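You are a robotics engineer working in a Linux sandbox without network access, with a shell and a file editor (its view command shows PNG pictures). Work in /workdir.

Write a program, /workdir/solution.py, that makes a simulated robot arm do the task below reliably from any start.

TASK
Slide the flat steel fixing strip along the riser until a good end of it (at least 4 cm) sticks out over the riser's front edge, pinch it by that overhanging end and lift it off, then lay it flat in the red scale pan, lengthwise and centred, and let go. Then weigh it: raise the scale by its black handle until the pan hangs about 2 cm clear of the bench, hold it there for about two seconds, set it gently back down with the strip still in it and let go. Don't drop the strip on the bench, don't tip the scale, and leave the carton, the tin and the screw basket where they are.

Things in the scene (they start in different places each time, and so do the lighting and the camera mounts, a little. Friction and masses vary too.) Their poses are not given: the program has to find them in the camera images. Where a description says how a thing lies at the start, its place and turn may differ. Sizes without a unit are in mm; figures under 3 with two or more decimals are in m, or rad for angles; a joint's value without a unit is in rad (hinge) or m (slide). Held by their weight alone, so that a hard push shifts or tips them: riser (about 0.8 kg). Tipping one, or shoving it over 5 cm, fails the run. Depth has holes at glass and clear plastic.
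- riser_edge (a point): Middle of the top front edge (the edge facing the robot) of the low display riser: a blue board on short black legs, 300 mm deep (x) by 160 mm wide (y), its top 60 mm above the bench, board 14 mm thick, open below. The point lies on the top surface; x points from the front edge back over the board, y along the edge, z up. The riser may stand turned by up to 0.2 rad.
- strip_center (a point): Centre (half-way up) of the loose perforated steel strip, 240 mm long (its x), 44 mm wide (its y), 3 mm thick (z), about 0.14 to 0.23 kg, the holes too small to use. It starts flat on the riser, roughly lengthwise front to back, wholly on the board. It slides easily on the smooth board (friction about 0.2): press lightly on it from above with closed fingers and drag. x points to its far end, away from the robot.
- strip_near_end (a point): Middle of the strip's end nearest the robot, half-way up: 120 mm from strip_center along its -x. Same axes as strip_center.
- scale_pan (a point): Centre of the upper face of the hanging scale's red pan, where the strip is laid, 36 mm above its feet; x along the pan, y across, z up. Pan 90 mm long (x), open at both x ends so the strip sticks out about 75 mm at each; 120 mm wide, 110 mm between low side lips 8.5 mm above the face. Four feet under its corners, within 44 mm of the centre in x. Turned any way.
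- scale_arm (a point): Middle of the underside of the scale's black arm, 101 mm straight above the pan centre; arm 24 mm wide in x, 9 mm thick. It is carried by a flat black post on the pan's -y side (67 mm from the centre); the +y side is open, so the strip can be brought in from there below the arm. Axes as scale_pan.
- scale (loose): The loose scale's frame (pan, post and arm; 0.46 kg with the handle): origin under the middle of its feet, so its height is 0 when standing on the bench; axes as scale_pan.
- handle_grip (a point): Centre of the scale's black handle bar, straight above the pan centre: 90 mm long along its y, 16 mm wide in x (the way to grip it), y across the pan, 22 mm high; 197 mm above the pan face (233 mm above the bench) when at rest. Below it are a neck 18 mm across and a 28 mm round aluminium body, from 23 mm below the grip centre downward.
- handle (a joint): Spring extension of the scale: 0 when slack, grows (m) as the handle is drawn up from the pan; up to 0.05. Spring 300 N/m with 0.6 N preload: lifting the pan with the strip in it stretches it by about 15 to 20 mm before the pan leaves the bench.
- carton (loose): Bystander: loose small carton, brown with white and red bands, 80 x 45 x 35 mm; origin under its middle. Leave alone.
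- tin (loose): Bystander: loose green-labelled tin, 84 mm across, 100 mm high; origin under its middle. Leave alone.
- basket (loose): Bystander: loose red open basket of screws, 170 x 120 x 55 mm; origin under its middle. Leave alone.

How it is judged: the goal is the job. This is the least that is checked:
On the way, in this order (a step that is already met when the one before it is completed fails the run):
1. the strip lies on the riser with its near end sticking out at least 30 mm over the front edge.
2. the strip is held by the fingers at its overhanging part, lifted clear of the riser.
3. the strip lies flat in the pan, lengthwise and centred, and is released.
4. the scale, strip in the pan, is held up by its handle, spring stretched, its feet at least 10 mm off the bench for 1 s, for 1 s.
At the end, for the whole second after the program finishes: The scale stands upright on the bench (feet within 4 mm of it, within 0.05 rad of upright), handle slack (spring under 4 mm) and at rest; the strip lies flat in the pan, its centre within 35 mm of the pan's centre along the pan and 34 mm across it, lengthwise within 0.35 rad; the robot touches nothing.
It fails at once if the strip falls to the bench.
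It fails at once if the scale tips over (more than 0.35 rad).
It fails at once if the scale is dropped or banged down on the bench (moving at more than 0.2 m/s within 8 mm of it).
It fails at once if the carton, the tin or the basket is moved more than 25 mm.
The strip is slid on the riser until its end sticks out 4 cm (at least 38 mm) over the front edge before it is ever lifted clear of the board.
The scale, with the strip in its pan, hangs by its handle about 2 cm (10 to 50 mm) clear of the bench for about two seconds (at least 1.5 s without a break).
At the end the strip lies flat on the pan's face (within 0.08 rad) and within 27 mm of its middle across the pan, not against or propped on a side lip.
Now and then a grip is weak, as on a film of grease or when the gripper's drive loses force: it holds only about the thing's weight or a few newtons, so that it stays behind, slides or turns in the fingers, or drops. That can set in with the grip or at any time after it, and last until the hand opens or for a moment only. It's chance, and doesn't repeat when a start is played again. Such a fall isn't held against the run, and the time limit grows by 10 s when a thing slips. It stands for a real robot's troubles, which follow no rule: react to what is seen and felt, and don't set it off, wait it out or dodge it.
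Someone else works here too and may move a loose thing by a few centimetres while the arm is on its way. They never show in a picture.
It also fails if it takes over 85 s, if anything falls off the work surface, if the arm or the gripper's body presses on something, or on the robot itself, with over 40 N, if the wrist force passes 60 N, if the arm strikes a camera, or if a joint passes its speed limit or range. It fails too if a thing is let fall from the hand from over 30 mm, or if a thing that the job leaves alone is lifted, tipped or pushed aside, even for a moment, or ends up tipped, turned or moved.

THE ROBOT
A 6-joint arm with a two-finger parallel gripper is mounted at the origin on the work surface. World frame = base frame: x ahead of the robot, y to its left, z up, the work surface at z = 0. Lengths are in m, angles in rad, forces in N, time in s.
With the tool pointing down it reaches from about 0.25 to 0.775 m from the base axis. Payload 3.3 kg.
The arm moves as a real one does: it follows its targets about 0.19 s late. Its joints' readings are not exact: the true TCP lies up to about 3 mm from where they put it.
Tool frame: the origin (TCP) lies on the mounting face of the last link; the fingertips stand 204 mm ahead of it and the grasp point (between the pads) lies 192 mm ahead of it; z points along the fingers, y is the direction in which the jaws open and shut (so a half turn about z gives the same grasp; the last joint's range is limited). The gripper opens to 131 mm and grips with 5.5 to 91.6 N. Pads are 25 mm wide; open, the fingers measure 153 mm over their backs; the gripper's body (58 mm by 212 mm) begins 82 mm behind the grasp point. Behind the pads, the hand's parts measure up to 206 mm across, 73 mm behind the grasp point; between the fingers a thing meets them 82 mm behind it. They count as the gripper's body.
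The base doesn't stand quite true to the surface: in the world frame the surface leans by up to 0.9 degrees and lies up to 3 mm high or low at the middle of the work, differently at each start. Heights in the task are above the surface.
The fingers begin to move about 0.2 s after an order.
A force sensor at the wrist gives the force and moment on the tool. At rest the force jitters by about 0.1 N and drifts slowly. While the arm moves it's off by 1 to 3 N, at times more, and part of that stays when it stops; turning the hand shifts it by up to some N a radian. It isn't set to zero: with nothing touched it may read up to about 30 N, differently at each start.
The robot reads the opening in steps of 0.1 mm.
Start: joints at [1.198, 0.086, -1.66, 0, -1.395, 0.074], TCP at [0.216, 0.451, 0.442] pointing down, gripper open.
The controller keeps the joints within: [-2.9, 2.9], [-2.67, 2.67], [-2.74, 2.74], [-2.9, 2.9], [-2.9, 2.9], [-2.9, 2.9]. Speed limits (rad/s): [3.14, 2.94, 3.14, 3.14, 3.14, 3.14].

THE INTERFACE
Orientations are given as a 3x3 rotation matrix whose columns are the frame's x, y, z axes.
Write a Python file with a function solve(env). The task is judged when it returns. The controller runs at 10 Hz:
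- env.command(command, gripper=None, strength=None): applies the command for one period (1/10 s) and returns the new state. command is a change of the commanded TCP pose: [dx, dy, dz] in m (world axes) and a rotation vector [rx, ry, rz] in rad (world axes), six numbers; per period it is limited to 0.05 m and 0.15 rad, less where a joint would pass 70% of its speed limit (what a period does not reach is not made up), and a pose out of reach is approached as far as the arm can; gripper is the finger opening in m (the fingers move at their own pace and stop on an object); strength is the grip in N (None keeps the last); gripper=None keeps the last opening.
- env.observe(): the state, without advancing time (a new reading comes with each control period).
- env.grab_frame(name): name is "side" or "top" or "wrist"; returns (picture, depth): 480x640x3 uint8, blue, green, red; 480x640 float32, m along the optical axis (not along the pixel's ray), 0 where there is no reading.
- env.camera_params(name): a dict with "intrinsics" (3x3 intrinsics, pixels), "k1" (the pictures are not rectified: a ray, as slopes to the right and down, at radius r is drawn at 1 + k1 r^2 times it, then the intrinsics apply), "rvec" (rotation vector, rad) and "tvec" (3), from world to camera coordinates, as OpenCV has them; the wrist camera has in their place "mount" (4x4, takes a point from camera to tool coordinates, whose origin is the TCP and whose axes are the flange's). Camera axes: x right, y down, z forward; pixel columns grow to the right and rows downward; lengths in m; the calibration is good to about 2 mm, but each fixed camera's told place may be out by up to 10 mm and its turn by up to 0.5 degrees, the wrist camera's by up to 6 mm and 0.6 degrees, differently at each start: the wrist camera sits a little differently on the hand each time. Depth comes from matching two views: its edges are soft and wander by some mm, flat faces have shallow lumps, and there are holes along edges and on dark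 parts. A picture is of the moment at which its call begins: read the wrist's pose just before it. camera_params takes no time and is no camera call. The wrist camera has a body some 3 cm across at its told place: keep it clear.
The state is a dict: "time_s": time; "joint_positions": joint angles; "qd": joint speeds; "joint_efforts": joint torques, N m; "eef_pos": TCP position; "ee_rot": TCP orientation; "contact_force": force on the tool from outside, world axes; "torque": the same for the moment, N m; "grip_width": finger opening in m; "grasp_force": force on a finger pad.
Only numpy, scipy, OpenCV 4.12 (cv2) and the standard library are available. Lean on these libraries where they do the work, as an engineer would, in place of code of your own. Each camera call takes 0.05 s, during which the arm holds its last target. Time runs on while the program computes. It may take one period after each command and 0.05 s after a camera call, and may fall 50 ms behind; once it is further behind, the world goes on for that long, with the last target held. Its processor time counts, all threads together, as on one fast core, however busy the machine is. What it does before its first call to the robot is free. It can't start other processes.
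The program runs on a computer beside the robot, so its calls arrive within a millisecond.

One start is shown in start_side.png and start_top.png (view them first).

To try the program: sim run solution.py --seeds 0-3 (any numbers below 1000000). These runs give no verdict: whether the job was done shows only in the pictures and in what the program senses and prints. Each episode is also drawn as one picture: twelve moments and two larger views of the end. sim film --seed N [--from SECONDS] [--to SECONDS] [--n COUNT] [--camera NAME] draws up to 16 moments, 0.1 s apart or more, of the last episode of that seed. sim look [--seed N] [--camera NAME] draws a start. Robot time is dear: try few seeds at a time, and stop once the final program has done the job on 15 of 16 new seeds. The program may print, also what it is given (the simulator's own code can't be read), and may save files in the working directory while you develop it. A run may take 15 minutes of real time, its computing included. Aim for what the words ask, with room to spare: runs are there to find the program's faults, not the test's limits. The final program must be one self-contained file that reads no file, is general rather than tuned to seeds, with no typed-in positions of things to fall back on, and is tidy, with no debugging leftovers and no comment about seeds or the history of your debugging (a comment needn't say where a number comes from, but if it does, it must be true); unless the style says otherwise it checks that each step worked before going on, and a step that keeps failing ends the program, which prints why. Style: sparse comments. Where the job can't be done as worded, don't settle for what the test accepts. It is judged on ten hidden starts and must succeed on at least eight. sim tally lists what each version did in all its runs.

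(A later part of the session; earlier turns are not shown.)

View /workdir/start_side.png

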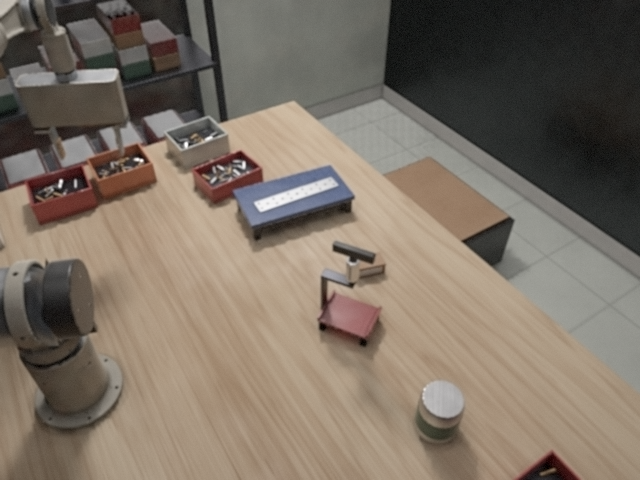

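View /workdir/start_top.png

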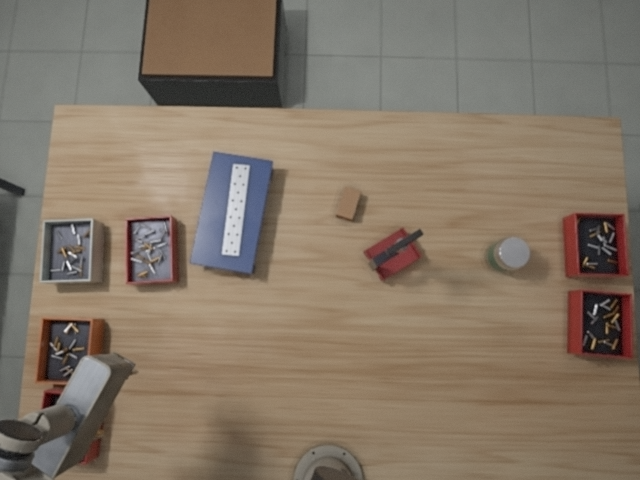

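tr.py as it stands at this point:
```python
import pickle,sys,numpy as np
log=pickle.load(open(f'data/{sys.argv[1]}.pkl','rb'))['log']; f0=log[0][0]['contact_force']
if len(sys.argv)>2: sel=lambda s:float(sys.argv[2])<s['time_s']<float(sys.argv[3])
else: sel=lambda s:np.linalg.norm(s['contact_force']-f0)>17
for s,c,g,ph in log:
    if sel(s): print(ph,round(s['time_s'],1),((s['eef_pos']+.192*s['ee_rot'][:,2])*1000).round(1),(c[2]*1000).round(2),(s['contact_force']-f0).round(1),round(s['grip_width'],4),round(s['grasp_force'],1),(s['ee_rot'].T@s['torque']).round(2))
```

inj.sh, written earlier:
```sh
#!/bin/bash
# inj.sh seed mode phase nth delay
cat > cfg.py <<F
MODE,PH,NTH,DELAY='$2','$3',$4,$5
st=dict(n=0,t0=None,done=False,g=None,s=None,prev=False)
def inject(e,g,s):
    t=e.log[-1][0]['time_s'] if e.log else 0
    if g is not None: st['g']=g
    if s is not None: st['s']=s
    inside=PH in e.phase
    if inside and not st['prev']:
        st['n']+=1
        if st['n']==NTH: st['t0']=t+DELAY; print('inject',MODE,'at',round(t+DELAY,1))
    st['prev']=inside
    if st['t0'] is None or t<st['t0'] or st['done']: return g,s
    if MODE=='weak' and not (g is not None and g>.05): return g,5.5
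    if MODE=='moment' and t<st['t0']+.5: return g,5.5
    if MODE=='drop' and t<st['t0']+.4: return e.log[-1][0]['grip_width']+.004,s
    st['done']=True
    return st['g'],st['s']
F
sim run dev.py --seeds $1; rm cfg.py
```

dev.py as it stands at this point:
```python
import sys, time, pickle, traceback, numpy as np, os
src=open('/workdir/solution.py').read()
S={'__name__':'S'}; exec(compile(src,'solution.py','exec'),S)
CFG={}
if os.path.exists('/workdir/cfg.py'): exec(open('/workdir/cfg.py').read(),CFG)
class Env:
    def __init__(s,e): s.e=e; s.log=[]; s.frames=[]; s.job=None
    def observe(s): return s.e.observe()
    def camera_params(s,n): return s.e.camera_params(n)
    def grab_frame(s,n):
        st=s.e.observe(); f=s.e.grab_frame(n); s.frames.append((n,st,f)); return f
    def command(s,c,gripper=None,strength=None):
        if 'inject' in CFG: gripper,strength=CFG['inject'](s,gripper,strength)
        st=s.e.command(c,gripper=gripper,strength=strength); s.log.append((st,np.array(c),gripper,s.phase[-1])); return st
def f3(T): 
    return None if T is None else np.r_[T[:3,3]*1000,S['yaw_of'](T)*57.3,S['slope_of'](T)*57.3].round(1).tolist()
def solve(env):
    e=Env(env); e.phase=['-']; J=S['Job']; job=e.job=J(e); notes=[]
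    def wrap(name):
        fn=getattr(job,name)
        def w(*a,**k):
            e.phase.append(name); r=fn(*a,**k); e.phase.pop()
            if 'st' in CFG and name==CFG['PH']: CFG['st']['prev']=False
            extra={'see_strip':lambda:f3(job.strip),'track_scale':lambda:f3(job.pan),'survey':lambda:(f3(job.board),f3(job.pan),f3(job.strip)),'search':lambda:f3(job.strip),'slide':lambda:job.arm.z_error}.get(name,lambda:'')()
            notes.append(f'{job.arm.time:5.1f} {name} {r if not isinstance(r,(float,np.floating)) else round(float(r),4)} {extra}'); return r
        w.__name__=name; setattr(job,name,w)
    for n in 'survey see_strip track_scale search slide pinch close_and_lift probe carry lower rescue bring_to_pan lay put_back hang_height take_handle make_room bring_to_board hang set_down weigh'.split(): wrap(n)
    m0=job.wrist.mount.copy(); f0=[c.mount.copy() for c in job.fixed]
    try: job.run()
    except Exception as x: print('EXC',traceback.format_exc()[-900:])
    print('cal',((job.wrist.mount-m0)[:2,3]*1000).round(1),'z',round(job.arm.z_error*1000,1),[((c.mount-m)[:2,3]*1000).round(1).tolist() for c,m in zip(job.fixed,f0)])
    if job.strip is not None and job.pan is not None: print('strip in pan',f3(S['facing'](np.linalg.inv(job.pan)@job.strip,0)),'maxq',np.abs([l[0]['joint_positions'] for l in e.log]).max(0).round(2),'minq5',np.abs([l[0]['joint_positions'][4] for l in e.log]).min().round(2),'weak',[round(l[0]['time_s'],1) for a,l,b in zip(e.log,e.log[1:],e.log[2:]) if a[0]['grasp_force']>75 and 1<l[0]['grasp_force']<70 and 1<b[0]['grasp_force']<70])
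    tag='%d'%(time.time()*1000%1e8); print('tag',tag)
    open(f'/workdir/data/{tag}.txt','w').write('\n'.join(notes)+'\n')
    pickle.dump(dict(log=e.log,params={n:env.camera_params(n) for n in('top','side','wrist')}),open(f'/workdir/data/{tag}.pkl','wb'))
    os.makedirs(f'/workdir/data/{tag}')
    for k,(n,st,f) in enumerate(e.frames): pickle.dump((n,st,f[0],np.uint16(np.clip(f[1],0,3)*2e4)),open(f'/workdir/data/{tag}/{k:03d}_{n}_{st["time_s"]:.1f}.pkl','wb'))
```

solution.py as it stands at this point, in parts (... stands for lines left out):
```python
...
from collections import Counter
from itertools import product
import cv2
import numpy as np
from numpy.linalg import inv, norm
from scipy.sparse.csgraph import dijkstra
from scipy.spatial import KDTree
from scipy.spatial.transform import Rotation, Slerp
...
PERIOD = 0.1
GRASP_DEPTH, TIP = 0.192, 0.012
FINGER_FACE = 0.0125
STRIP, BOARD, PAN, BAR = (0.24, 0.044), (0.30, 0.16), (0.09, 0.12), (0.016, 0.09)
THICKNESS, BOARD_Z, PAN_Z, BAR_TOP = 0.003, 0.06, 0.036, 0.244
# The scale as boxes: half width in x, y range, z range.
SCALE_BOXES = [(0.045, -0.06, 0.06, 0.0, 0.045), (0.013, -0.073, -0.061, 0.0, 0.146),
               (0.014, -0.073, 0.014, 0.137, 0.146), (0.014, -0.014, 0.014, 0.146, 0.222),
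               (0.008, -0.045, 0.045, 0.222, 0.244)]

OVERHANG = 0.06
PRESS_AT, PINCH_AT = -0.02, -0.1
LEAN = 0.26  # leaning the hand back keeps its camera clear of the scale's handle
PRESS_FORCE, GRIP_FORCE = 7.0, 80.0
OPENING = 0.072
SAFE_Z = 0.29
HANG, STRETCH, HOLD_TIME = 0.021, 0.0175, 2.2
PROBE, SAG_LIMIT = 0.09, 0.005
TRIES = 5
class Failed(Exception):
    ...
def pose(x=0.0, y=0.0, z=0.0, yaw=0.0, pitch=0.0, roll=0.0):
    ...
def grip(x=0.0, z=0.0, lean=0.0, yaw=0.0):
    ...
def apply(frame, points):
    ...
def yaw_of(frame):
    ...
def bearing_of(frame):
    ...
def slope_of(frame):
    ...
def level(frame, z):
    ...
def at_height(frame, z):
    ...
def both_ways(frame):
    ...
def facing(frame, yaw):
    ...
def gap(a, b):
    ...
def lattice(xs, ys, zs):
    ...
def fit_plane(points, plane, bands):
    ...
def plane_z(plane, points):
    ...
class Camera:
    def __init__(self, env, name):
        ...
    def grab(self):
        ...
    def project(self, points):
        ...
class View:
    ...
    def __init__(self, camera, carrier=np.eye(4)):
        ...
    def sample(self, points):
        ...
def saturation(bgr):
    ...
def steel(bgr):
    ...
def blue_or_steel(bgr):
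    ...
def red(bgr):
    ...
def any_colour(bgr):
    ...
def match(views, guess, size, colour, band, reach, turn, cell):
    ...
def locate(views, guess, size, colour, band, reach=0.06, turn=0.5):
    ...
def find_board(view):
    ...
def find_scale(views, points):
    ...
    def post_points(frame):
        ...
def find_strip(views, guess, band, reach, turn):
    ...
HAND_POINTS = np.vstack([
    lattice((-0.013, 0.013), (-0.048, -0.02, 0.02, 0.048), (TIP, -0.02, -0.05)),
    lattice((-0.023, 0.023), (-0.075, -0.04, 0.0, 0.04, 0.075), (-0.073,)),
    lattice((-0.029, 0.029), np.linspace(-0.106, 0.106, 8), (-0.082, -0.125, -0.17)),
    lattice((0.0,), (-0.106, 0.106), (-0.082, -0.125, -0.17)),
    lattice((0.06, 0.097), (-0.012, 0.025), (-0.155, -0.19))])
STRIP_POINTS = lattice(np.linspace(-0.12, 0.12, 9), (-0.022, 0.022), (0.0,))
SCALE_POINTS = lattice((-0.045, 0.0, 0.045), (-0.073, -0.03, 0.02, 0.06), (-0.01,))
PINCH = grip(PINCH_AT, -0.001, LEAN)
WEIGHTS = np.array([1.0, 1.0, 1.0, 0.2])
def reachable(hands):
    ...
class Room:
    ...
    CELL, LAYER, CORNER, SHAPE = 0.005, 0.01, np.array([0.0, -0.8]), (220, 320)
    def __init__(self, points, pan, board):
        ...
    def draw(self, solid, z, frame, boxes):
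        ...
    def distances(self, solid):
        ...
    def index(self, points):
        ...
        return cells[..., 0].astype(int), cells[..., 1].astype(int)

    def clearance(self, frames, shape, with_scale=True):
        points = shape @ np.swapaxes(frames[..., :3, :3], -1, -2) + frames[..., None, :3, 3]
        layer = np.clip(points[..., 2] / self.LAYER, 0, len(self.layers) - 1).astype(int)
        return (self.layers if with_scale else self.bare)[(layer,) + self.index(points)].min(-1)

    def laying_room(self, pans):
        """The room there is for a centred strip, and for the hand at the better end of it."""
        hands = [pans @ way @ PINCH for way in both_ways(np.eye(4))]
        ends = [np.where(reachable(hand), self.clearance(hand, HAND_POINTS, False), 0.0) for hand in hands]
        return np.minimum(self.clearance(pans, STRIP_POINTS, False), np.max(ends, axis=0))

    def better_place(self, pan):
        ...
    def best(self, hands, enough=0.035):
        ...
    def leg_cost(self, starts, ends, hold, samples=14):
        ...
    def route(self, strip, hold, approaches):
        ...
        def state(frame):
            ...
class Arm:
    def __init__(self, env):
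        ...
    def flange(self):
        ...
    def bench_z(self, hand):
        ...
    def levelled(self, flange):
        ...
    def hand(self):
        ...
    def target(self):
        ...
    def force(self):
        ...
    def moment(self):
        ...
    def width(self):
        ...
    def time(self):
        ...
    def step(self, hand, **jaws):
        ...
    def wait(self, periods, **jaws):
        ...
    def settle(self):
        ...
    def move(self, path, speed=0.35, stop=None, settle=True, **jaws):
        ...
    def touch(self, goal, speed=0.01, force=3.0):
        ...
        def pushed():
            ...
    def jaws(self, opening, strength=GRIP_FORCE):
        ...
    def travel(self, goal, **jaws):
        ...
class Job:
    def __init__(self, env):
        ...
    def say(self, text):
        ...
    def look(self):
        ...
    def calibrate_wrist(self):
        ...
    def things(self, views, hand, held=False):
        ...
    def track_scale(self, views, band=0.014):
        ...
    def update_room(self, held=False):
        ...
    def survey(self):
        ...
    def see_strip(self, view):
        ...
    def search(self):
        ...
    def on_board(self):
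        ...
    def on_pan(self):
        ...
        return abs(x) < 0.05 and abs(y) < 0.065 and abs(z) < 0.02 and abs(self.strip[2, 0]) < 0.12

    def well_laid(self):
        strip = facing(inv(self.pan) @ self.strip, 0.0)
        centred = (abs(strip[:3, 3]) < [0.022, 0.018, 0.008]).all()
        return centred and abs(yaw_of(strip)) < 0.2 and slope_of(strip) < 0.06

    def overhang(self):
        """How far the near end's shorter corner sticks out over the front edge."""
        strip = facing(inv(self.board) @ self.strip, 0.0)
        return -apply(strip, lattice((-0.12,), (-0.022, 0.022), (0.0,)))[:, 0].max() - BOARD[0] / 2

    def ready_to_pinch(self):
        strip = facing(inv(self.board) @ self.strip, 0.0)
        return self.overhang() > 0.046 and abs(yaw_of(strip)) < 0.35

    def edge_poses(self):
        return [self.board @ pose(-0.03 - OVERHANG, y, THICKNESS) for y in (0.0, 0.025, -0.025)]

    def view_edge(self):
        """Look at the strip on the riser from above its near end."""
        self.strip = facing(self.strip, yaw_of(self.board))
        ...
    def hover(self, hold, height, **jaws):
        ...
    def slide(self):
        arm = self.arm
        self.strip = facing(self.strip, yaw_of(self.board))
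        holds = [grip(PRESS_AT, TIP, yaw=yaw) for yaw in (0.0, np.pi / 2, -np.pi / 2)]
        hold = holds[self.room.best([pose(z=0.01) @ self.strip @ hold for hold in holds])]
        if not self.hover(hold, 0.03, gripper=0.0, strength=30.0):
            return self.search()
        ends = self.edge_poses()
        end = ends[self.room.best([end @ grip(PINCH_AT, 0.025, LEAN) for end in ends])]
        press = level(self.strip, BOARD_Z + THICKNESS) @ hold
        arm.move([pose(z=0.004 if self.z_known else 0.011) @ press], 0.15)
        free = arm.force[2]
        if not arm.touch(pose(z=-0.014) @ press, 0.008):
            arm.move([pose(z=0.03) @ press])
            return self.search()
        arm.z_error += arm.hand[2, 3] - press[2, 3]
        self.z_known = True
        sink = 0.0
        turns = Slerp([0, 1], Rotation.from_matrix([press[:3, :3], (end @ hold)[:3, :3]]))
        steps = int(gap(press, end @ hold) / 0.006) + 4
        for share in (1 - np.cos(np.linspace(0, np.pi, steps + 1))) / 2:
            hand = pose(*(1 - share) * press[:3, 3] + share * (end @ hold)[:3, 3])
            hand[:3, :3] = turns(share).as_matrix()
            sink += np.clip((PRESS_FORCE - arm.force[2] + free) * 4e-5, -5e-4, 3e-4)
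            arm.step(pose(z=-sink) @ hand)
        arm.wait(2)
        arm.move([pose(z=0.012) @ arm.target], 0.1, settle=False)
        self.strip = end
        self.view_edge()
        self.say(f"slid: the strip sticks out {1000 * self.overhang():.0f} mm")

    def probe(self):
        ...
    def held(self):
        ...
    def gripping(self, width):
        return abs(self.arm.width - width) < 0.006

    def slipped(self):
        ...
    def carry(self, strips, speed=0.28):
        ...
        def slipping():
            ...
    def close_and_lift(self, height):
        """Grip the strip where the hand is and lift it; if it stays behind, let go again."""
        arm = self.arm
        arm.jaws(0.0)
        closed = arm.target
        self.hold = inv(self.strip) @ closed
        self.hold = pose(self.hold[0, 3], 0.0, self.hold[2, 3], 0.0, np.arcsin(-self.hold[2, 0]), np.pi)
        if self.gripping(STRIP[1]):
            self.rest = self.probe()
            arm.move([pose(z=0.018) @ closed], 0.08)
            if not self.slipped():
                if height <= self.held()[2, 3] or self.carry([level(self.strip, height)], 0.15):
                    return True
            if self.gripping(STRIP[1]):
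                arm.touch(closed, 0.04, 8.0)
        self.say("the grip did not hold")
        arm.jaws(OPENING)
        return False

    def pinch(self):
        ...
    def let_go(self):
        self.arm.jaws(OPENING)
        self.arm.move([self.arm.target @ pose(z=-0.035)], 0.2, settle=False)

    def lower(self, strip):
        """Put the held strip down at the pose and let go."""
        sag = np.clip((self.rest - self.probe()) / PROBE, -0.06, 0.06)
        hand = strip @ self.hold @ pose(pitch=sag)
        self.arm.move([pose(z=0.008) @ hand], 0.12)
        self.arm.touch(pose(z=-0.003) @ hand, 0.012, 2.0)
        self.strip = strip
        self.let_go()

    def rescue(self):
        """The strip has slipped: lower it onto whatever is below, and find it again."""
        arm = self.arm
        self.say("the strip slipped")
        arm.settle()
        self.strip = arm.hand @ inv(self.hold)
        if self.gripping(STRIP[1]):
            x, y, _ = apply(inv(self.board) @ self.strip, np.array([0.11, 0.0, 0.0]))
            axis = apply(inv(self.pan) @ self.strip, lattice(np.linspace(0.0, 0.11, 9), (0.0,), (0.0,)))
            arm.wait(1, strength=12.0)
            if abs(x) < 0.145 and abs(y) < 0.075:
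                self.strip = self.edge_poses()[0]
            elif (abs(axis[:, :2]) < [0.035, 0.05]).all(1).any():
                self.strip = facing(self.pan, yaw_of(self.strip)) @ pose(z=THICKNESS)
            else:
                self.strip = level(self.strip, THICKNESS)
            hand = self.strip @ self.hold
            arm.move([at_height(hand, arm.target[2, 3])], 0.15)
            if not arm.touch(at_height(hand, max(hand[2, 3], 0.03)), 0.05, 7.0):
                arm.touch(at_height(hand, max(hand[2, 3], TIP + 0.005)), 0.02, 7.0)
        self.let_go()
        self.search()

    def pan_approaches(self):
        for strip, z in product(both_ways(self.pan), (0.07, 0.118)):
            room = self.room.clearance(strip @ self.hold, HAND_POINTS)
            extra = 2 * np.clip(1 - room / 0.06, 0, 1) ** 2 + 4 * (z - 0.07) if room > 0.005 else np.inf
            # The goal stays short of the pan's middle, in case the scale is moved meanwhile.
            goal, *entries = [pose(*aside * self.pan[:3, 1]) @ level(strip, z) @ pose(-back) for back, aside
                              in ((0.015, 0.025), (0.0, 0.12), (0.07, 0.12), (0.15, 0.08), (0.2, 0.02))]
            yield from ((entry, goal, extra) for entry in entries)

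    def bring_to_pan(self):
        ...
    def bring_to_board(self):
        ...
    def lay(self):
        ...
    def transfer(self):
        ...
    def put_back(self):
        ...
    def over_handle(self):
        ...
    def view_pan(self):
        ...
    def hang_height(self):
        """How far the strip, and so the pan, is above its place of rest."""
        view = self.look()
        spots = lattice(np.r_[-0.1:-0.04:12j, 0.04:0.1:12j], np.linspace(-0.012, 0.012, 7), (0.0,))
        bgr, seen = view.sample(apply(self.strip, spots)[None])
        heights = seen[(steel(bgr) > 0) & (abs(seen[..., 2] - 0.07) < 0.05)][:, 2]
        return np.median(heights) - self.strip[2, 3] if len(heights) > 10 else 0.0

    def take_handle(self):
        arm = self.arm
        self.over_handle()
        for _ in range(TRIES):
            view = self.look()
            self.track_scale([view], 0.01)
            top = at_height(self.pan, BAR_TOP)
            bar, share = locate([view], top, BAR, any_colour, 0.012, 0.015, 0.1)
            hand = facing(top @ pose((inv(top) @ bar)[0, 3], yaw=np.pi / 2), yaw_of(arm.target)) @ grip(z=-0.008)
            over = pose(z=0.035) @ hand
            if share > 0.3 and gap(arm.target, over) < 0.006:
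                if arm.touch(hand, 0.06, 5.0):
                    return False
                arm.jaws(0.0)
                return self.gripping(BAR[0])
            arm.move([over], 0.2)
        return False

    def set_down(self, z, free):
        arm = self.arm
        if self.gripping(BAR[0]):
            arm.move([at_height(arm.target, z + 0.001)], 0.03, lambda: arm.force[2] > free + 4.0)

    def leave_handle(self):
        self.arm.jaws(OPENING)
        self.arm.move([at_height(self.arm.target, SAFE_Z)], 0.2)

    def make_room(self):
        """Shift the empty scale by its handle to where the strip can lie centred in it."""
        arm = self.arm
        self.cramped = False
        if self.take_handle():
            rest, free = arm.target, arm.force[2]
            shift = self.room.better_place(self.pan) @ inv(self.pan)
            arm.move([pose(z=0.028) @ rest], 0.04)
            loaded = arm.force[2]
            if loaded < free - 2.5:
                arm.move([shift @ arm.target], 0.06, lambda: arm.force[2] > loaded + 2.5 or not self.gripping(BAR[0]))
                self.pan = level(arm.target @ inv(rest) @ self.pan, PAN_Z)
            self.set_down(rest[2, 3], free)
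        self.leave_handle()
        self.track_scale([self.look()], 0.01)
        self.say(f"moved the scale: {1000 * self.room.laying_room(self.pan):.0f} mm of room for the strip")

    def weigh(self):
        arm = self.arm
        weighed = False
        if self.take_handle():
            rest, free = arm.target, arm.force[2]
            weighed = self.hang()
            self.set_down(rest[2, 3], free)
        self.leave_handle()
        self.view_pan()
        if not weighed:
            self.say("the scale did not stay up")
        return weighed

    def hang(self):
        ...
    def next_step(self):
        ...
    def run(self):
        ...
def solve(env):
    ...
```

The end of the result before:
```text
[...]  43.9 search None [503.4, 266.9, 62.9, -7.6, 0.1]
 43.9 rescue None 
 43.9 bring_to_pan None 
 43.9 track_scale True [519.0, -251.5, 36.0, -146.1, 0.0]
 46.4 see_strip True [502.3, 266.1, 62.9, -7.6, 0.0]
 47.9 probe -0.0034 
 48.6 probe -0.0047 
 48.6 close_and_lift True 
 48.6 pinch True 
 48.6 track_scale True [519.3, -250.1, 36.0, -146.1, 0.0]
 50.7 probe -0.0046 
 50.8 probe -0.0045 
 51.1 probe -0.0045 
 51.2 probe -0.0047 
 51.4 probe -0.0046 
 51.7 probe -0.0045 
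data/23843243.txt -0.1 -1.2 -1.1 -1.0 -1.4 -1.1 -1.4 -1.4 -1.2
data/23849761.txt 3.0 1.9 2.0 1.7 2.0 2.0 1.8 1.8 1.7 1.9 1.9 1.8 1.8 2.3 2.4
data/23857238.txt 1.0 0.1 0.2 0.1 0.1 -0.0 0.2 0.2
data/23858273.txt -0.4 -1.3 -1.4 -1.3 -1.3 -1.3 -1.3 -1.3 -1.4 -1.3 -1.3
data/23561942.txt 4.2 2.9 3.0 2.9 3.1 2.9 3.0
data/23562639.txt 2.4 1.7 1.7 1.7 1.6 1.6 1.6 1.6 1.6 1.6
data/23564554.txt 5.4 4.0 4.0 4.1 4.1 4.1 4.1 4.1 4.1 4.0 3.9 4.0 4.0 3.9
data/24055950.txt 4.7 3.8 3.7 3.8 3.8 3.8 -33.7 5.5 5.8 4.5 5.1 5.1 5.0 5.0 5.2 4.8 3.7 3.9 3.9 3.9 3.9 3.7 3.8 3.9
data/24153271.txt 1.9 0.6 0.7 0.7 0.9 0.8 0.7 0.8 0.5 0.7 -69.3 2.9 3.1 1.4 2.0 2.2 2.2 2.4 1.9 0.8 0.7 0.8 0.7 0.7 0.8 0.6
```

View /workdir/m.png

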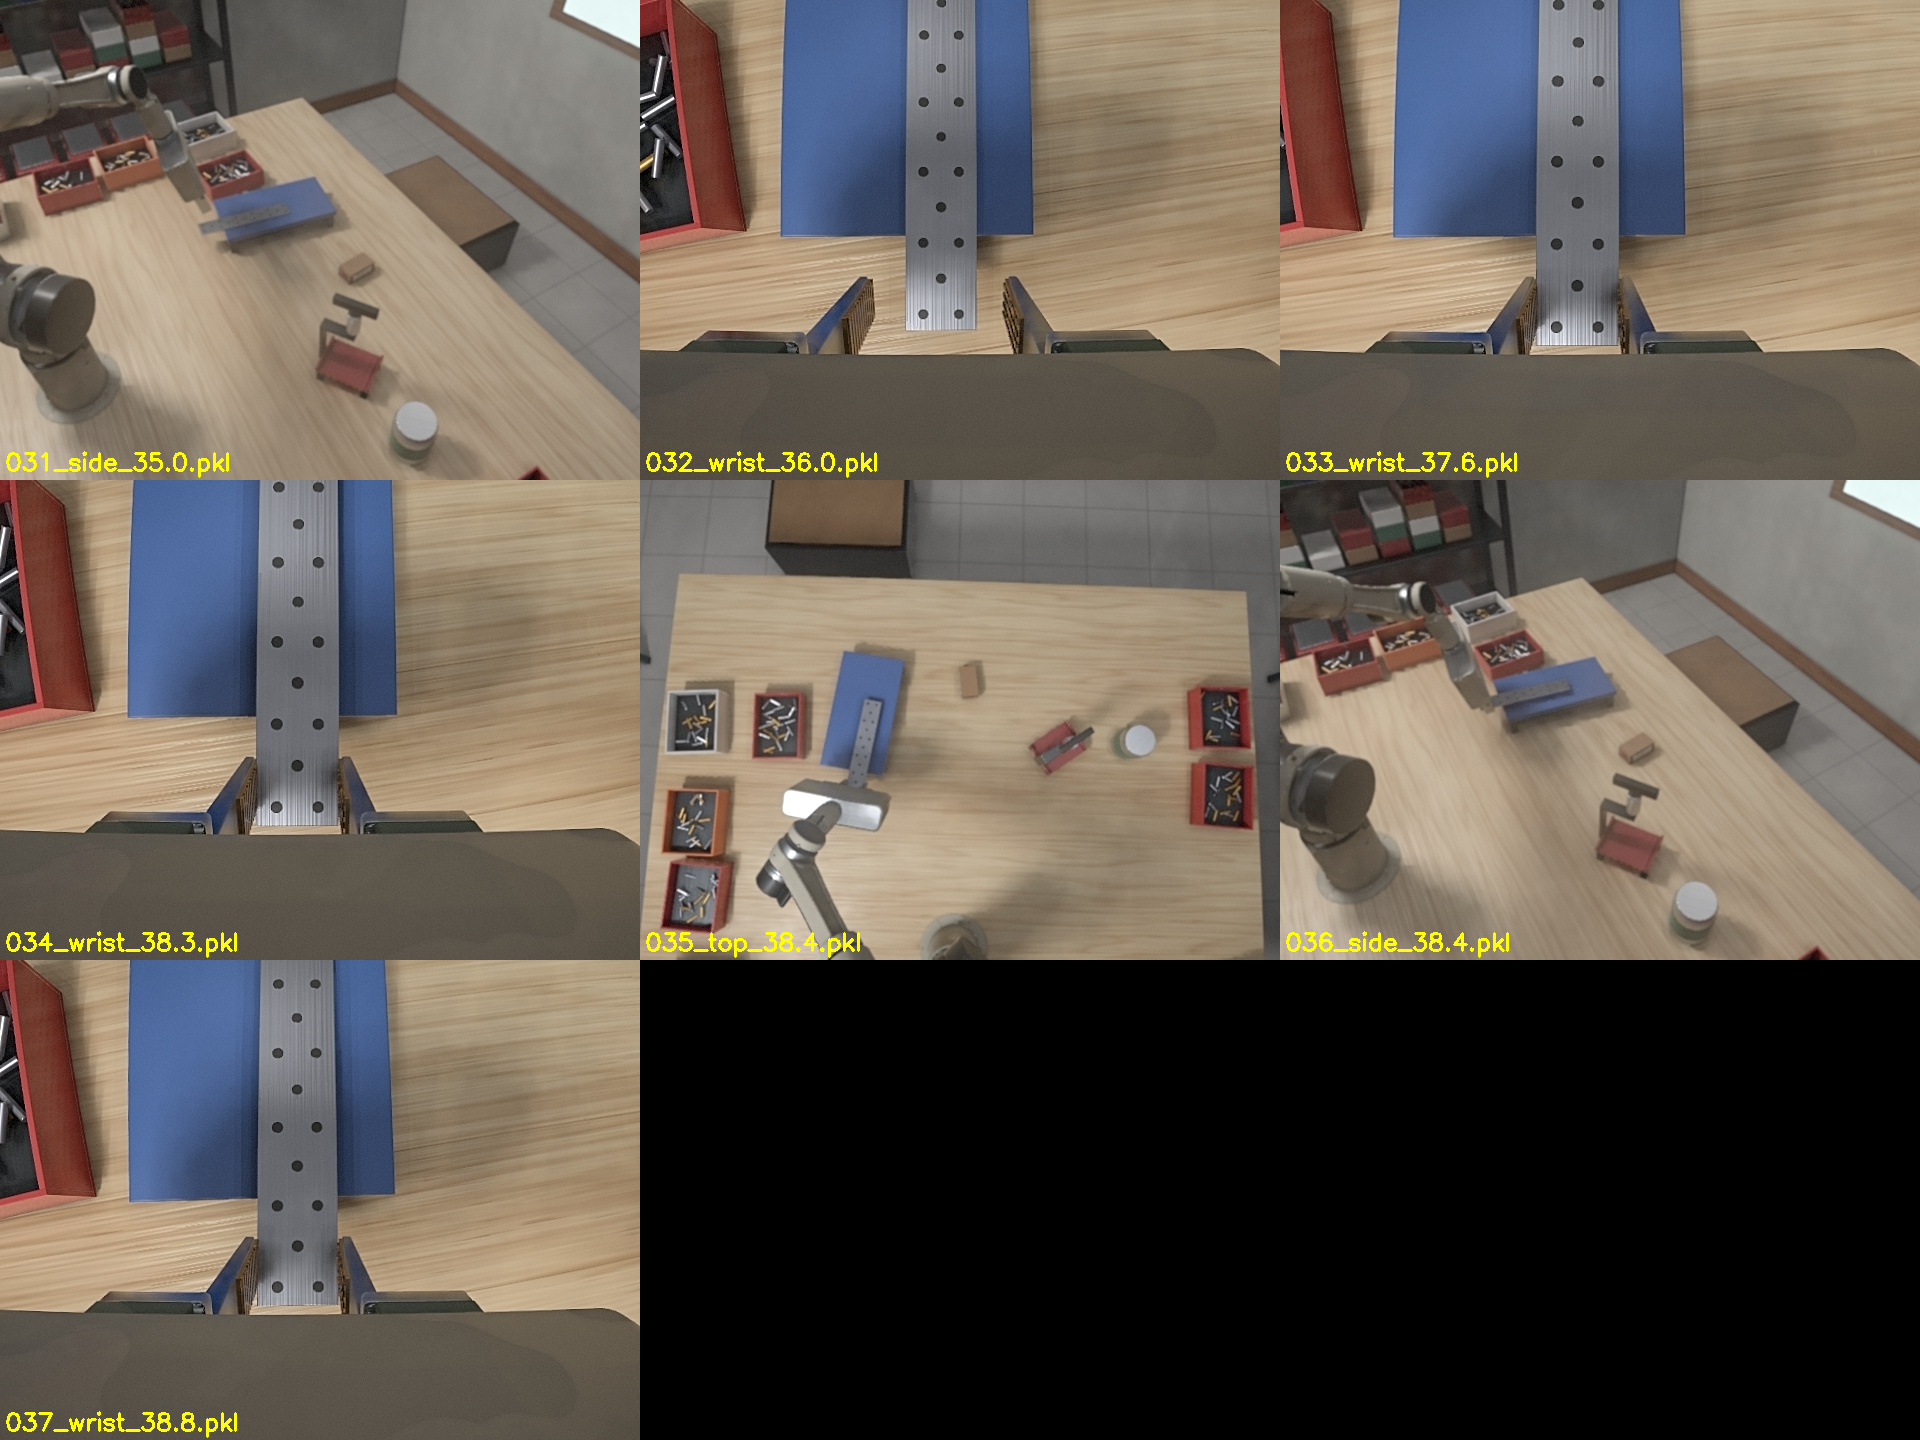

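```bash
cd /workdir; python3 - <<'E'
s=open('solution.py').read()
def rep(a,b):
    global s
    assert s.count(a)==1,a
    s=s.replace(a,b)
def between(a,b,new):
    global s
    i=s.index(a); j=s.index(b,i); s=s[:i]+new+s[j:]
between("    def touch","    def jaws",'''    def touch(self, goal, speed=0.008, force=3.0, free=None, abort=lambda: False):
        """Move until something pushes back, or abort() holds; True if it stopped short."""
        free = self.force if free is None else free
        back = self.target[:3, 3] - goal[:3, 3]
        back /= norm(back) + 1e-9

        def stop():
            return (self.force - free) @ back > force or abort()

        if self.move([goal], speed, stop, settle=False) and all(self.move([goal], stop=stop, settle=False) for _ in range(3)):
            return False
        self.step(self.hand)
        return True

''')
rep("arm.touch(pose(z=-0.014) @ press, 0.008)","arm.touch(pose(z=-0.014) @ press)")
rep("sink = 0.0\n","sink = -0.0006\n")
rep("PRESS_AT, PINCH_AT = -0.02,","PRESS_AT, PINCH_AT = -0.025,")
rep('''        ends = self.edge_poses()
        end =''','''        # A strip that lies askew may stay so, and then has to come out further.
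        askew = min(abs(yaw_of(inv(self.board) @ self.strip)), 0.5)
        ends = [end @ pose(-0.03 * askew) for end in self.edge_poses()]
        end =''')
between("    def overhang","    def edge_poses",'''    def overhang(self, x=-STRIP[0] / 2, half_width=STRIP[1] / 2):
        """How far a line across the strip, by default its near end, is out over the front edge."""
        strip = facing(inv(self.board) @ self.strip, 0.0)
        return -apply(strip, lattice((x,), (-half_width, half_width), (0.0,)))[:, 0].max() - BOARD[0] / 2

    def ready_to_pinch(self):
        return self.overhang() > 0.046 and self.overhang(PINCH_AT + 0.017, OPENING / 2 + 0.01) > 0.005

''')
rep("abs(self.arm.width - width) < 0.006","abs(self.arm.width - width) < 0.004")
rep("arm.touch(closed, 0.04, 8.0)","arm.touch(pose(z=0.002) @ closed, 0.015, 6.0, abort=lambda: not self.gripping(STRIP[1]))")
rep('''        arm.jaws(OPENING)
        return False

    def pinch''','''        arm.jaws(OPENING)
        return False

    def pinch''')
rep("self.arm.touch(pose(z=-0.003) @ hand, 0.012, 2.0)","self.arm.touch(pose(z=-0.003) @ hand, 0.01, 2.0)")
between("    def rescue","    def pan_approaches",'''    def drooping(self):
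        """Points along the slipped strip from its middle to its far end."""
        droop = np.arctan2(self.rest - self.probe(), PROBE + 0.01)
        pivot = self.arm.hand @ inv(self.hold) @ pose(self.hold[0, 3], pitch=droop)
        return apply(pivot, lattice(np.linspace(0.0, 0.11, 9) - self.hold[0, 3], (0.0,), (0.0,)))

    def back_to_board(self, axis):
        """Carry a strip that has turned in the fingers over the riser; False if the grip is still weak."""
        raised = pose(z=max(self.held()[2, 3] - axis[-1, 2], 0.0))
        if raised[2, 3] > 0.13:
            return False
        self.rest, level_rest = self.probe(), self.rest
        arrived = self.carry([pose(z=0.02) @ self.held()], 0.08)
        if arrived:
            goal = at_height(facing(self.edge_poses()[0], yaw_of(self.board)), 0.09)
            path, _ = self.room.route(inv(raised) @ self.held(), raised @ self.hold, [(goal, goal, 0.0)])
            arrived = path is not None and self.carry([raised @ strip for strip in path])
        self.rest = level_rest
        return arrived

    def rescue(self):
        """The strip has slipped: lower it onto the nearest support, and find it again."""
        arm = self.arm
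        self.say("the strip slipped")
        arm.settle()

        def lost():
            return not self.gripping(STRIP[1])

        def support(axis):
            if (abs(apply(inv(self.board), axis[-1]) - [0, 0, 0.05]) < [0.145, 0.075, 0.06]).all():
                return self.edge_poses()[0]
            if (abs(apply(inv(self.pan), axis) - [0, 0, 0.05]) < [0.04, 0.05, 0.06]).all(1).any():
                return self.pan @ pose(z=THICKNESS)
            return None

        if not lost():
            self.track_scale([self.look()], 0.01)
            axis = self.drooping()
            if support(axis) is None:
                self.back_to_board(axis)
                arm.settle()
                axis = self.drooping()
        self.strip = self.held()
        if not lost():
            place = support(axis)
            self.strip = level(self.strip, THICKNESS) if place is None else facing(place, yaw_of(self.strip))
            hand = self.strip @ self.hold
            # A light grip lets the strip turn level again as it comes down.
            arm.move([at_height(hand, arm.target[2, 3])], 0.15, lost, strength=12.0)
            lowest = max(hand[2, 3], TIP + 0.008)
            if place is None:
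                lowest = self.room.lowest(arm.target, lowest)
            if not arm.touch(at_height(arm.target, lowest + 0.008), 0.05, 7.0, abort=lost):
                arm.touch(at_height(arm.target, lowest), 0.01, 7.0, abort=lost)
        self.let_go()
        self.search()

''')
rep('''    def laying_room''','''    def lowest(self, hand, floor):
        """How far towards the height floor the hand can go straight down."""
        z = hand[2, 3]
        while z > floor and self.clearance(at_height(hand, z - 0.004), HAND_POINTS) > 0.004:
            z -= 0.004
        return max(z, floor)

    def laying_room''')
between("    def set_down","    def leave_handle",'''    def set_down(self, z, free):
        def lost():
            return not self.gripping(BAR[0])

        # Below the first stage the fingers may meet a handle that has slid down in them.
        for above, speed in ((0.023, 0.02), (0.001, 0.01)):
            if lost() or self.arm.touch(at_height(self.arm.target, z + above), speed, 2.5, free, lost):
                break

''')
s=s.replace("rest, free = arm.target, arm.force[2]","rest, free = arm.target, arm.force")
rep("if loaded < free - 2.5:","if loaded < free[2] - 2.5:")
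open('solution.py','w').write(s)
s=open('dev.py').read()
s=s.replace("except Exception as x:","except BaseException as x:").replace("take_handle","back_to_board take_handle")
open('dev.py','w').write(s)
E
sed -i "s/if MODE=='moment' and t<st\['t0'\]+.5/if MODE in('moment','blip') and t<st['t0']+(.5 if MODE=='moment' else .1)/" inj.sh
./inj.sh 15 drop hang 1 2.0; ./inj.sh 16 moment carry 1 1.8; ./inj.sh 17 weak carry 2 1.3;  ./inj.sh 18 drop carry 2 1.2
```

```text
seed 15: ran (46.13 s, 0.47 s of it while the program computed)
  peaks (forces smoothed over 0.04 s; joint_speed as a share of its limit): {'wrist_N': 12.63, 'joint_speed': 0.45}
  printed:
     11.7 s  slid: the strip sticks out 68 mm
     15.0 s  lifted the strip by its end
     27.1 s  laid the strip in the pan
    inject drop at 31.3
     33.6 s  the scale did not stay up
     39.5 s  held the scale 21 mm above the bench
     44.8 s  done
    cal [-0.4  4.8] z -4.9 [[2.0, -0.4], [6.4, 13.0]]
    strip in pan [10.6, -14.9, 2.9, 4.7, 0.4] maxq [1.2  0.83 2.15 0.33 1.57 1.68] minq5 0.82 weak []
    tag 24357695
seed 15 drawn, picture: /workdir/pics/film_22_15.png
1 run
seed 16: ran (66.36 s, 1.21 s of it while the program computed)
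  peaks (forces smoothed over 0.04 s; joint_speed as a share of its limit): {'wrist_N': 24.81, 'joint_speed': 0.41}
  printed:
     11.0 s  slid: the strip sticks out 60 mm
     14.4 s  lifted the strip by its end
    inject moment at 16.2
     16.4 s  the strip slipped
     32.0 s  picked the strip up again
     41.9 s  lifted the strip by its end
     53.6 s  laid the strip in the pan
     59.6 s  held the scale 22 mm above the bench
     65.0 s  done
    cal [3.5 0.2] z -4.6 [[7.7, 10.5], [1.6, 18.0]]
    strip in pan [-0.0, 3.0, 2.9, 0.0, 0.3] maxq [1.2  0.61 2.54 0.32 1.59 1.35] minq5 0.61 weak [16.4, 18.5, 36.5]
    tag 24450202
seed 16 drawn, picture: /workdir/pics/film_23_16.png
1 run
seed 17: ran (40.34 s, 0.79 s of it while the program computed)
  peaks (forces smoothed over 0.04 s; joint_speed as a share of its limit): {'wrist_N': 13.27, 'joint_speed': 0.41}
  printed:
     12.0 s  slid: the strip sticks out 70 mm
     15.4 s  lifted the strip by its end
    inject weak at 19.9
     20.0 s  the strip slipped
     33.7 s  held the scale 20 mm above the bench
     39.0 s  done
    cal [-3.2  0.2] z -5.5 [[15.4, -10.9], [9.1, 1.5]]
    strip in pan [-1.0, -0.0, 2.9, -0.5, 0.1] maxq [1.2  0.78 2.2  0.31 1.63 1.39] minq5 0.68 weak [20.0]
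    tag 24498363
seed 17 drawn, picture: /workdir/pics/film_24_17.png
1 run
seed 18: ran (77.35 s, 1.25 s of it while the program computed)
  peaks (forces smoothed over 0.04 s; joint_speed as a share of its limit): {'wrist_N': 14.7, 'joint_speed': 0.45}; upsets: ['scale was moved 35 mm at 31.6 s']
  printed:
     11.6 s  slid: the strip sticks out 62 mm
     16.5 s  the grip did not hold
     23.1 s  the grip did not hold
     28.2 s  lifted the strip by its end
    inject drop at 31.8
     32.1 s  the strip slipped
     43.8 s  picked the strip up again
     53.6 s  lifted the strip by its end
     64.5 s  laid the strip in the pan
     70.5 s  held the scale 20 mm above the bench
     75.8 s  done
    cal [ 3.8 -1.7] z -5.3 [[-2.9, -4.6], [5.6, -3.0]]
    strip in pan [-1.0, -0.0, 2.9, 0.0, 0.3] maxq [1.2  0.69 2.56 0.31 1.53 1.56] minq5 0.65 weak [14.4, 21.0, 48.2]
    tag 24599297
seed 18 drawn, picture: /workdir/pics/film_25_18.png
1 run
```

```bash
cd /workdir; awk '$1>14 && $1<34' data/24450202.txt; python3 tr.py 24450202 16 19;  python3 tr.py 24450202; awk '$1>26' data/24357695.txt | grep -v hang_h; python3 tr.py 24599297 13.8 15.3; grep probe data/24599297.txt | head -8; sim film --seed 16 --from 15.5 --to 23 --n 16 --camera side
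```

```text
 14.4 probe 0.0023 
 14.4 close_and_lift True 
 14.4 pinch True 
 14.4 track_scale True [608.1, -264.7, 36.0, 172.5, 0.0]
 15.8 probe 0.0024 
 16.0 probe 0.0025 
 16.4 probe -0.0251 
 16.4 carry False 
 17.0 track_scale False [608.1, -264.7, 36.0, 172.5, 0.0]
 17.0 probe -0.0419 
 17.0 probe -0.0407 
 17.3 probe -0.0408 
 17.5 probe -0.0432 
 18.0 probe -0.0449 
 18.0 carry True 
 18.5 probe -0.0562 
 18.5 carry False 
 18.5 back_to_board False 
 18.9 probe -0.0596 
 25.2 track_scale True [605.3, -278.4, 36.0, 171.0, 0.0]
 25.2 search None [420.4, -122.0, 2.7, -7.4, 0.0]
 25.2 rescue None 
 25.2 bring_to_pan None 
 25.2 track_scale True [607.7, -263.6, 36.0, 172.5, 0.0]
 27.8 see_strip True [422.5, -121.3, 2.5, -7.4, 0.1]
 30.2 probe 0.0043 
 31.0 probe 0.004 
 32.0 probe 0.0041 
 32.0 carry True 
 32.0 close_and_lift True 
carry 16.0 [383.   -1.3  92.8] 0.18 [-0.6  2.  -2.1] 0.0428 80.0 [ 0.06 -0.46 -0.05]
carry 16.2 [369.4 -32.   93.3] 0.18 [-1.7  1.3 -1.7] 0.0428 80.0 [-0.   -0.56 -0.02]
carry 16.3 [360.8 -51.2  93.6] 0.18 [-1.4  1.4 -2.3] 0.0428 80.0 [ 0.04 -0.51 -0.03]
carry 16.4 [350.7 -73.7  93.8] 0.18 [ 0.2  1.9 -1.1] 0.044 5.5 [ 0.   -0.26 -0.03]
rescue 16.5 [ 335.8 -105.3   94.2] 0.0 [-0.8 -1.5 -1.2] 0.044 5.5 [-0.2  -0.39 -0.05]
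rescue 16.6 [ 331.4 -114.2   94.3] 0.0 [-1.1  0.1 -0.9] 0.044 5.5 [-0.08 -0.37 -0.05]
rescue 16.7 [ 329.3 -116.6   93.5] 0.0 [-0.7  0.1 -1. ] 0.044 5.5 [-0.04 -0.31 -0.06]
rescue 16.8 [ 327.8 -116.9   92.4] 0.0 [-0.8  0.5 -0.2] 0.0428 80.0 [-0.04 -0.09 -0.02]
rescue 16.9 [ 327.  -117.    91.7] 0.0 [-0.6  0.7 -0.2] 0.0428 80.0 [-0.03  0.01 -0.05]
rescue 17.0 [ 326.6 -117.    91.3] 0.0 [-0.6  1.1  0.2] 0.0428 80.0 [ 0.04  0.05 -0.07]
carry 17.3 [ 325.7 -117.2   90.9] 6.67 [-0.4  0.3  0.4] 0.0428 80.0 [-0.03  0.16 -0.04]
carry 17.4 [ 322.5 -116.3   91.8] 6.67 [-0.6  1.2 -0.5] 0.0428 80.0 [-0.08  0.08 -0.01]
carry 17.5 [ 322.4 -116.2   96.5] 6.67 [-0.6  0.7 -1.7] 0.0428 80.0 [-0.03 -0.44 -0.03]
carry 17.7 [ 324.7 -116.6  106.3] 0.0 [-0.2  1.4 -1.2] 0.0428 80.0 [-0.04 -0.46 -0.02]
carry 17.8 [ 325.5 -116.7  109.2] 0.0 [-0.8  1.1 -1.6] 0.0428 80.0 [-0.01 -0.48 -0.04]
carry 17.9 [ 325.2 -116.9  109.6] 0.0 [-1.2  0.6 -1.9] 0.0428 80.0 [-0.04 -0.52 -0.03]
carry 18.0 [ 325.  -117.   109.7] 0.0 [-1.1  0.8 -2. ] 0.0428 80.0 [-0.03 -0.53 -0.04]
carry 18.5 [ 325.4 -117.4  110.5] 2.29 [-1.2  0.4 -1.3] 0.0437 15.3 [-0.01 -0.31 -0.04]
rescue 18.6 [ 326.8 -113.7  114.4] 0.0 [-0.1  0.8 -0.1] 0.0437 13.7 [-0.08 -0.3  -0.  ]
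rescue 18.7 [ 326.9 -111.1  115.2] 0.0 [-1.2  0.6 -1.2] 0.0437 13.7 [-0.05 -0.32 -0.01]
rescue 18.8 [ 325.8 -109.7  114.1] 0.0 [-1.4  0.5 -1.6] 0.0437 13.7 [-0.07 -0.33 -0.01]
rescue 18.9 [ 325.1 -109.1  113.4] 0.0 [-1.2  0.4 -1. ] 0.0437 13.7 [-0.08 -0.34  0.01]
put_back 29.6 [ 422.7 -121.5   15.1] -0.76 [-4.1  2.9 19. ] 0.072 9.4 [-0.37 -0.62  0.11]
put_back 29.7 [ 422.7 -121.5   15.1] 2.38 [-5.2  3.7 24.4] 0.072 12.2 [-0.48 -0.93  0.17]
close_and_lift 29.8 [ 422.7 -121.5   15.1] 0.0 [-5.6  4.  24.4] 0.072 12.2 [-0.49 -0.93  0.17]
close_and_lift 29.9 [ 422.7 -121.5   15.1] 0.0 [-5.3  3.6 24.5] 0.072 12.2 [-0.5  -0.92  0.16]
 27.1 track_scale True [611.9, -267.4, 36.0, -89.6, 0.0]
 27.1 see_strip True [614.9, -265.3, 38.9, -89.6, 0.3]
 27.1 lay None 
 27.1 bring_to_pan None 
 27.1 track_scale True [611.9, -267.4, 36.0, -89.6, 0.0]
 27.8 track_scale True [611.9, -267.4, 36.0, -89.6, 0.0]
 29.3 take_handle True 
 29.3 see_strip True [614.9, -265.3, 39.0, -89.6, 0.1]
 31.8 hang False 
 32.2 set_down None 
 33.6 track_scale True [610.9, -267.4, 36.0, -89.6, 0.0]
 33.6 see_strip True [597.1, -278.2, 38.9, -84.1, 0.1]
 33.6 weigh False 
 33.6 track_scale True [610.9, -267.4, 36.0, -88.8, 0.0]
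 34.3 track_scale True [611.9, -267.3, 36.0, -88.8, 0.0]
 35.8 take_handle True 
 35.8 see_strip True [597.1, -278.2, 39.0, -84.1, 0.1]
 39.5 hang True 
 43.2 set_down None 
 44.8 track_scale True [611.9, -268.3, 36.0, -88.8, 0.0]
 44.8 see_strip True [597.2, -279.2, 38.9, -84.1, 0.4]
 44.8 weigh True 
close_and_lift 13.9 [458.5 254.1  62.9] 0.0 [1.5 0.7 0.2] 0.072 0.0 [ 0.02 -0.33 -0.1 ]
close_and_lift 14.0 [458.5 254.1  62.8] 0.0 [1.6 0.5 0.2] 0.072 0.0 [ 0.02 -0.33 -0.11]
close_and_lift 14.1 [458.6 254.2  62.9] 0.0 [1.7 0.2 0.4] 0.0575 0.0 [-0.   -0.36 -0.11]
close_and_lift 14.2 [458.6 254.2  62.9] 0.0 [ 1.6  0.3 -0.1] 0.0428 80.0 [-0.02 -0.35 -0.1 ]
close_and_lift 14.3 [458.6 254.2  62.9] 0.0 [1.6 0.5 0.1] 0.0428 80.0 [-0.02 -0.36 -0.09]
close_and_lift 14.4 [458.6 254.2  62.9] 6.0 [1.2 0.9 1.7] 0.0429 60.7 [ 0.07 -0.35 -0.13]
close_and_lift 14.5 [458.4 253.9  63. ] 6.0 [ 2.1  0.8 -1.5] 0.0429 60.5 [ 0.13 -0.39 -0.1 ]
close_and_lift 14.6 [456.5 251.6  65.4] 6.0 [ 0.4  1.1 -1.7] 0.0429 60.5 [-0.01 -0.47 -0.11]
close_and_lift 14.7 [456.6 252.   72. ] 0.0 [ 0.2 -0.8 -2.4] 0.0429 60.5 [-0.06 -0.47 -0.07]
close_and_lift 14.8 [458.3 253.5  78. ] 0.0 [ 1.6  0.7 -0.4] 0.0429 60.5 [-0.01 -0.41 -0.08]
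close_and_lift 14.9 [458.6 253.8  79.8] 0.0 [ 1.6  0.6 -1.6] 0.0428 80.0 [ 0.01 -0.5  -0.11]
close_and_lift 15.0 [458.3 253.6  79.9] 0.0 [ 1.3  0.5 -1.6] 0.0428 80.0 [-0.01 -0.5  -0.12]
close_and_lift 15.2 [458.4 253.7  80.1] -1.45 [ 1.6  0.5 -1.6] 0.0428 80.0 [-0.04 -0.54 -0.1 ]
close_and_lift 15.3 [458.4 253.7  80.1] -1.45 [ 1.6  0.4 -1.5] 0.0428 80.0 [-0.02 -0.55 -0.08]
 14.3 probe 0.0055 
 15.0 probe -0.0018 
 20.9 probe 0.0054 
 21.6 probe -0.0015 
 27.5 probe 0.0054 
 28.2 probe 0.004 
 28.7 probe 0.004 
 30.6 probe 0.004 
picture: /workdir/pics/part_3_16.png
```

```bash
cd /workdir; ./inj.sh 19 drop carry 1 0.9; ./inj.sh 21 drop carry 2 1.5; ./inj.sh 22 blip carry 1 1.6;  ./inj.sh 24 weak carry 2 0.9
```

```text
seed 19: ran (58.11 s, 1.16 s of it while the program computed)
  peaks (forces smoothed over 0.04 s; joint_speed as a share of its limit): {'wrist_N': 17.51, 'joint_speed': 0.45}
  printed:
     10.9 s  slid: the strip sticks out 68 mm
     14.2 s  lifted the strip by its end
    inject drop at 15.1
     15.5 s  the strip slipped
     25.9 s  picked the strip up again
     34.9 s  lifted the strip by its end
     45.4 s  laid the strip in the pan
     51.4 s  held the scale 20 mm above the bench
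     56.7 s  done
    cal [1.4 2.5] z -1.5 [[-4.7, -9.3], [2.9, 4.6]]
    strip in pan [1.0, -0.0, 2.9, 0.3, 0.1] maxq [1.2  0.67 2.47 0.29 1.48 1.25] minq5 0.65 weak []
    tag 24688412
seed 19 drawn, picture: /workdir/pics/film_26_19.png
1 run
seed 21: ran (52.37 s, 0.67 s of it while the program computed)
  peaks (forces smoothed over 0.04 s; joint_speed as a share of its limit): {'wrist_N': 13.57, 'joint_speed': 0.47}
  printed:
     10.8 s  slid: the strip sticks out 65 mm
     15.7 s  the grip did not hold
     20.8 s  lifted the strip by its end
    inject drop at 24.5
     24.9 s  the strip slipped
     33.0 s  lifted the strip by its end
     39.6 s  laid the strip in the pan
     45.6 s  held the scale 22 mm above the bench
     50.9 s  done
    cal [-1.3 -1.1] z -2.1 [[-5.8, -10.2], [12.0, 5.1]]
    strip in pan [-0.0, 1.0, 3.1, -0.0, 0.1] maxq [1.2  0.51 2.44 0.26 1.51 1.25] minq5 0.66 weak [13.6]
    tag 24751085
seed 21 drawn, picture: /workdir/pics/film_27_21.png
1 run
seed 22: ran (52.9 s, 1.2 s of it while the program computed)
  peaks (forces smoothed over 0.04 s; joint_speed as a share of its limit): {'wrist_N': 14.15, 'joint_speed': 0.45}
  printed:
     10.4 s  slid: the strip sticks out 62 mm
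     13.7 s  lifted the strip by its end
    inject blip at 15.3
     15.4 s  the strip slipped
     28.3 s  lifted the strip by its end
     40.2 s  laid the strip in the pan
     46.1 s  held the scale 21 mm above the bench
     51.4 s  done
    cal [ 1.9 -1.7] z -0.8 [[5.8, 6.2], [12.5, 11.6]]
    strip in pan [2.0, 0.0, 2.8, -0.0, 0.3] maxq [1.2  0.66 2.14 0.31 1.61 2.36] minq5 0.68 weak [19.7]
    tag 24819592
seed 22 drawn, picture: /workdir/pics/film_28_22.png
1 run
seed 24: ran (67.15 s, 1.1 s of it while the program computed)
  peaks (forces smoothed over 0.04 s; joint_speed as a share of its limit): {'wrist_N': 56.53, 'joint_speed': 0.29}; upsets: ['scale was moved 35 mm at 16.7 s']
  printed:
     10.5 s  slid: the strip sticks out 63 mm
     13.9 s  lifted the strip by its end
    inject weak at 17.1
     17.2 s  the strip slipped
     30.6 s  the grip did not hold
     38.6 s  the grip did not hold
     46.8 s  the grip did not hold
     54.8 s  the grip did not hold
     63.0 s  the grip did not hold
    EXC Traceback (most recent call last):
      File "/workdir/dev.py", line 29, in solve
        try: job.run()
             ~~~~~~~^^
      File "solution.py", line 1024, in run
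        raise Failed(f"the step '{step.__name__}' keeps failing")
    S.Failed: the step 'put_back' keeps failing
    
    cal [-4.8  3.8] z -0.4 [[12.0, -8.0], [4.6, 11.2]]
    strip in pan [-50.7, 127.7, -33.3, -13.3, 0.2] maxq [1.2  0.57 2.1  0.36 1.48 1.72] minq5 0.75 weak [17.2]
    tag 24890779
seed 24 drawn, picture: /workdir/pics/film_29_24.png
1 run
```

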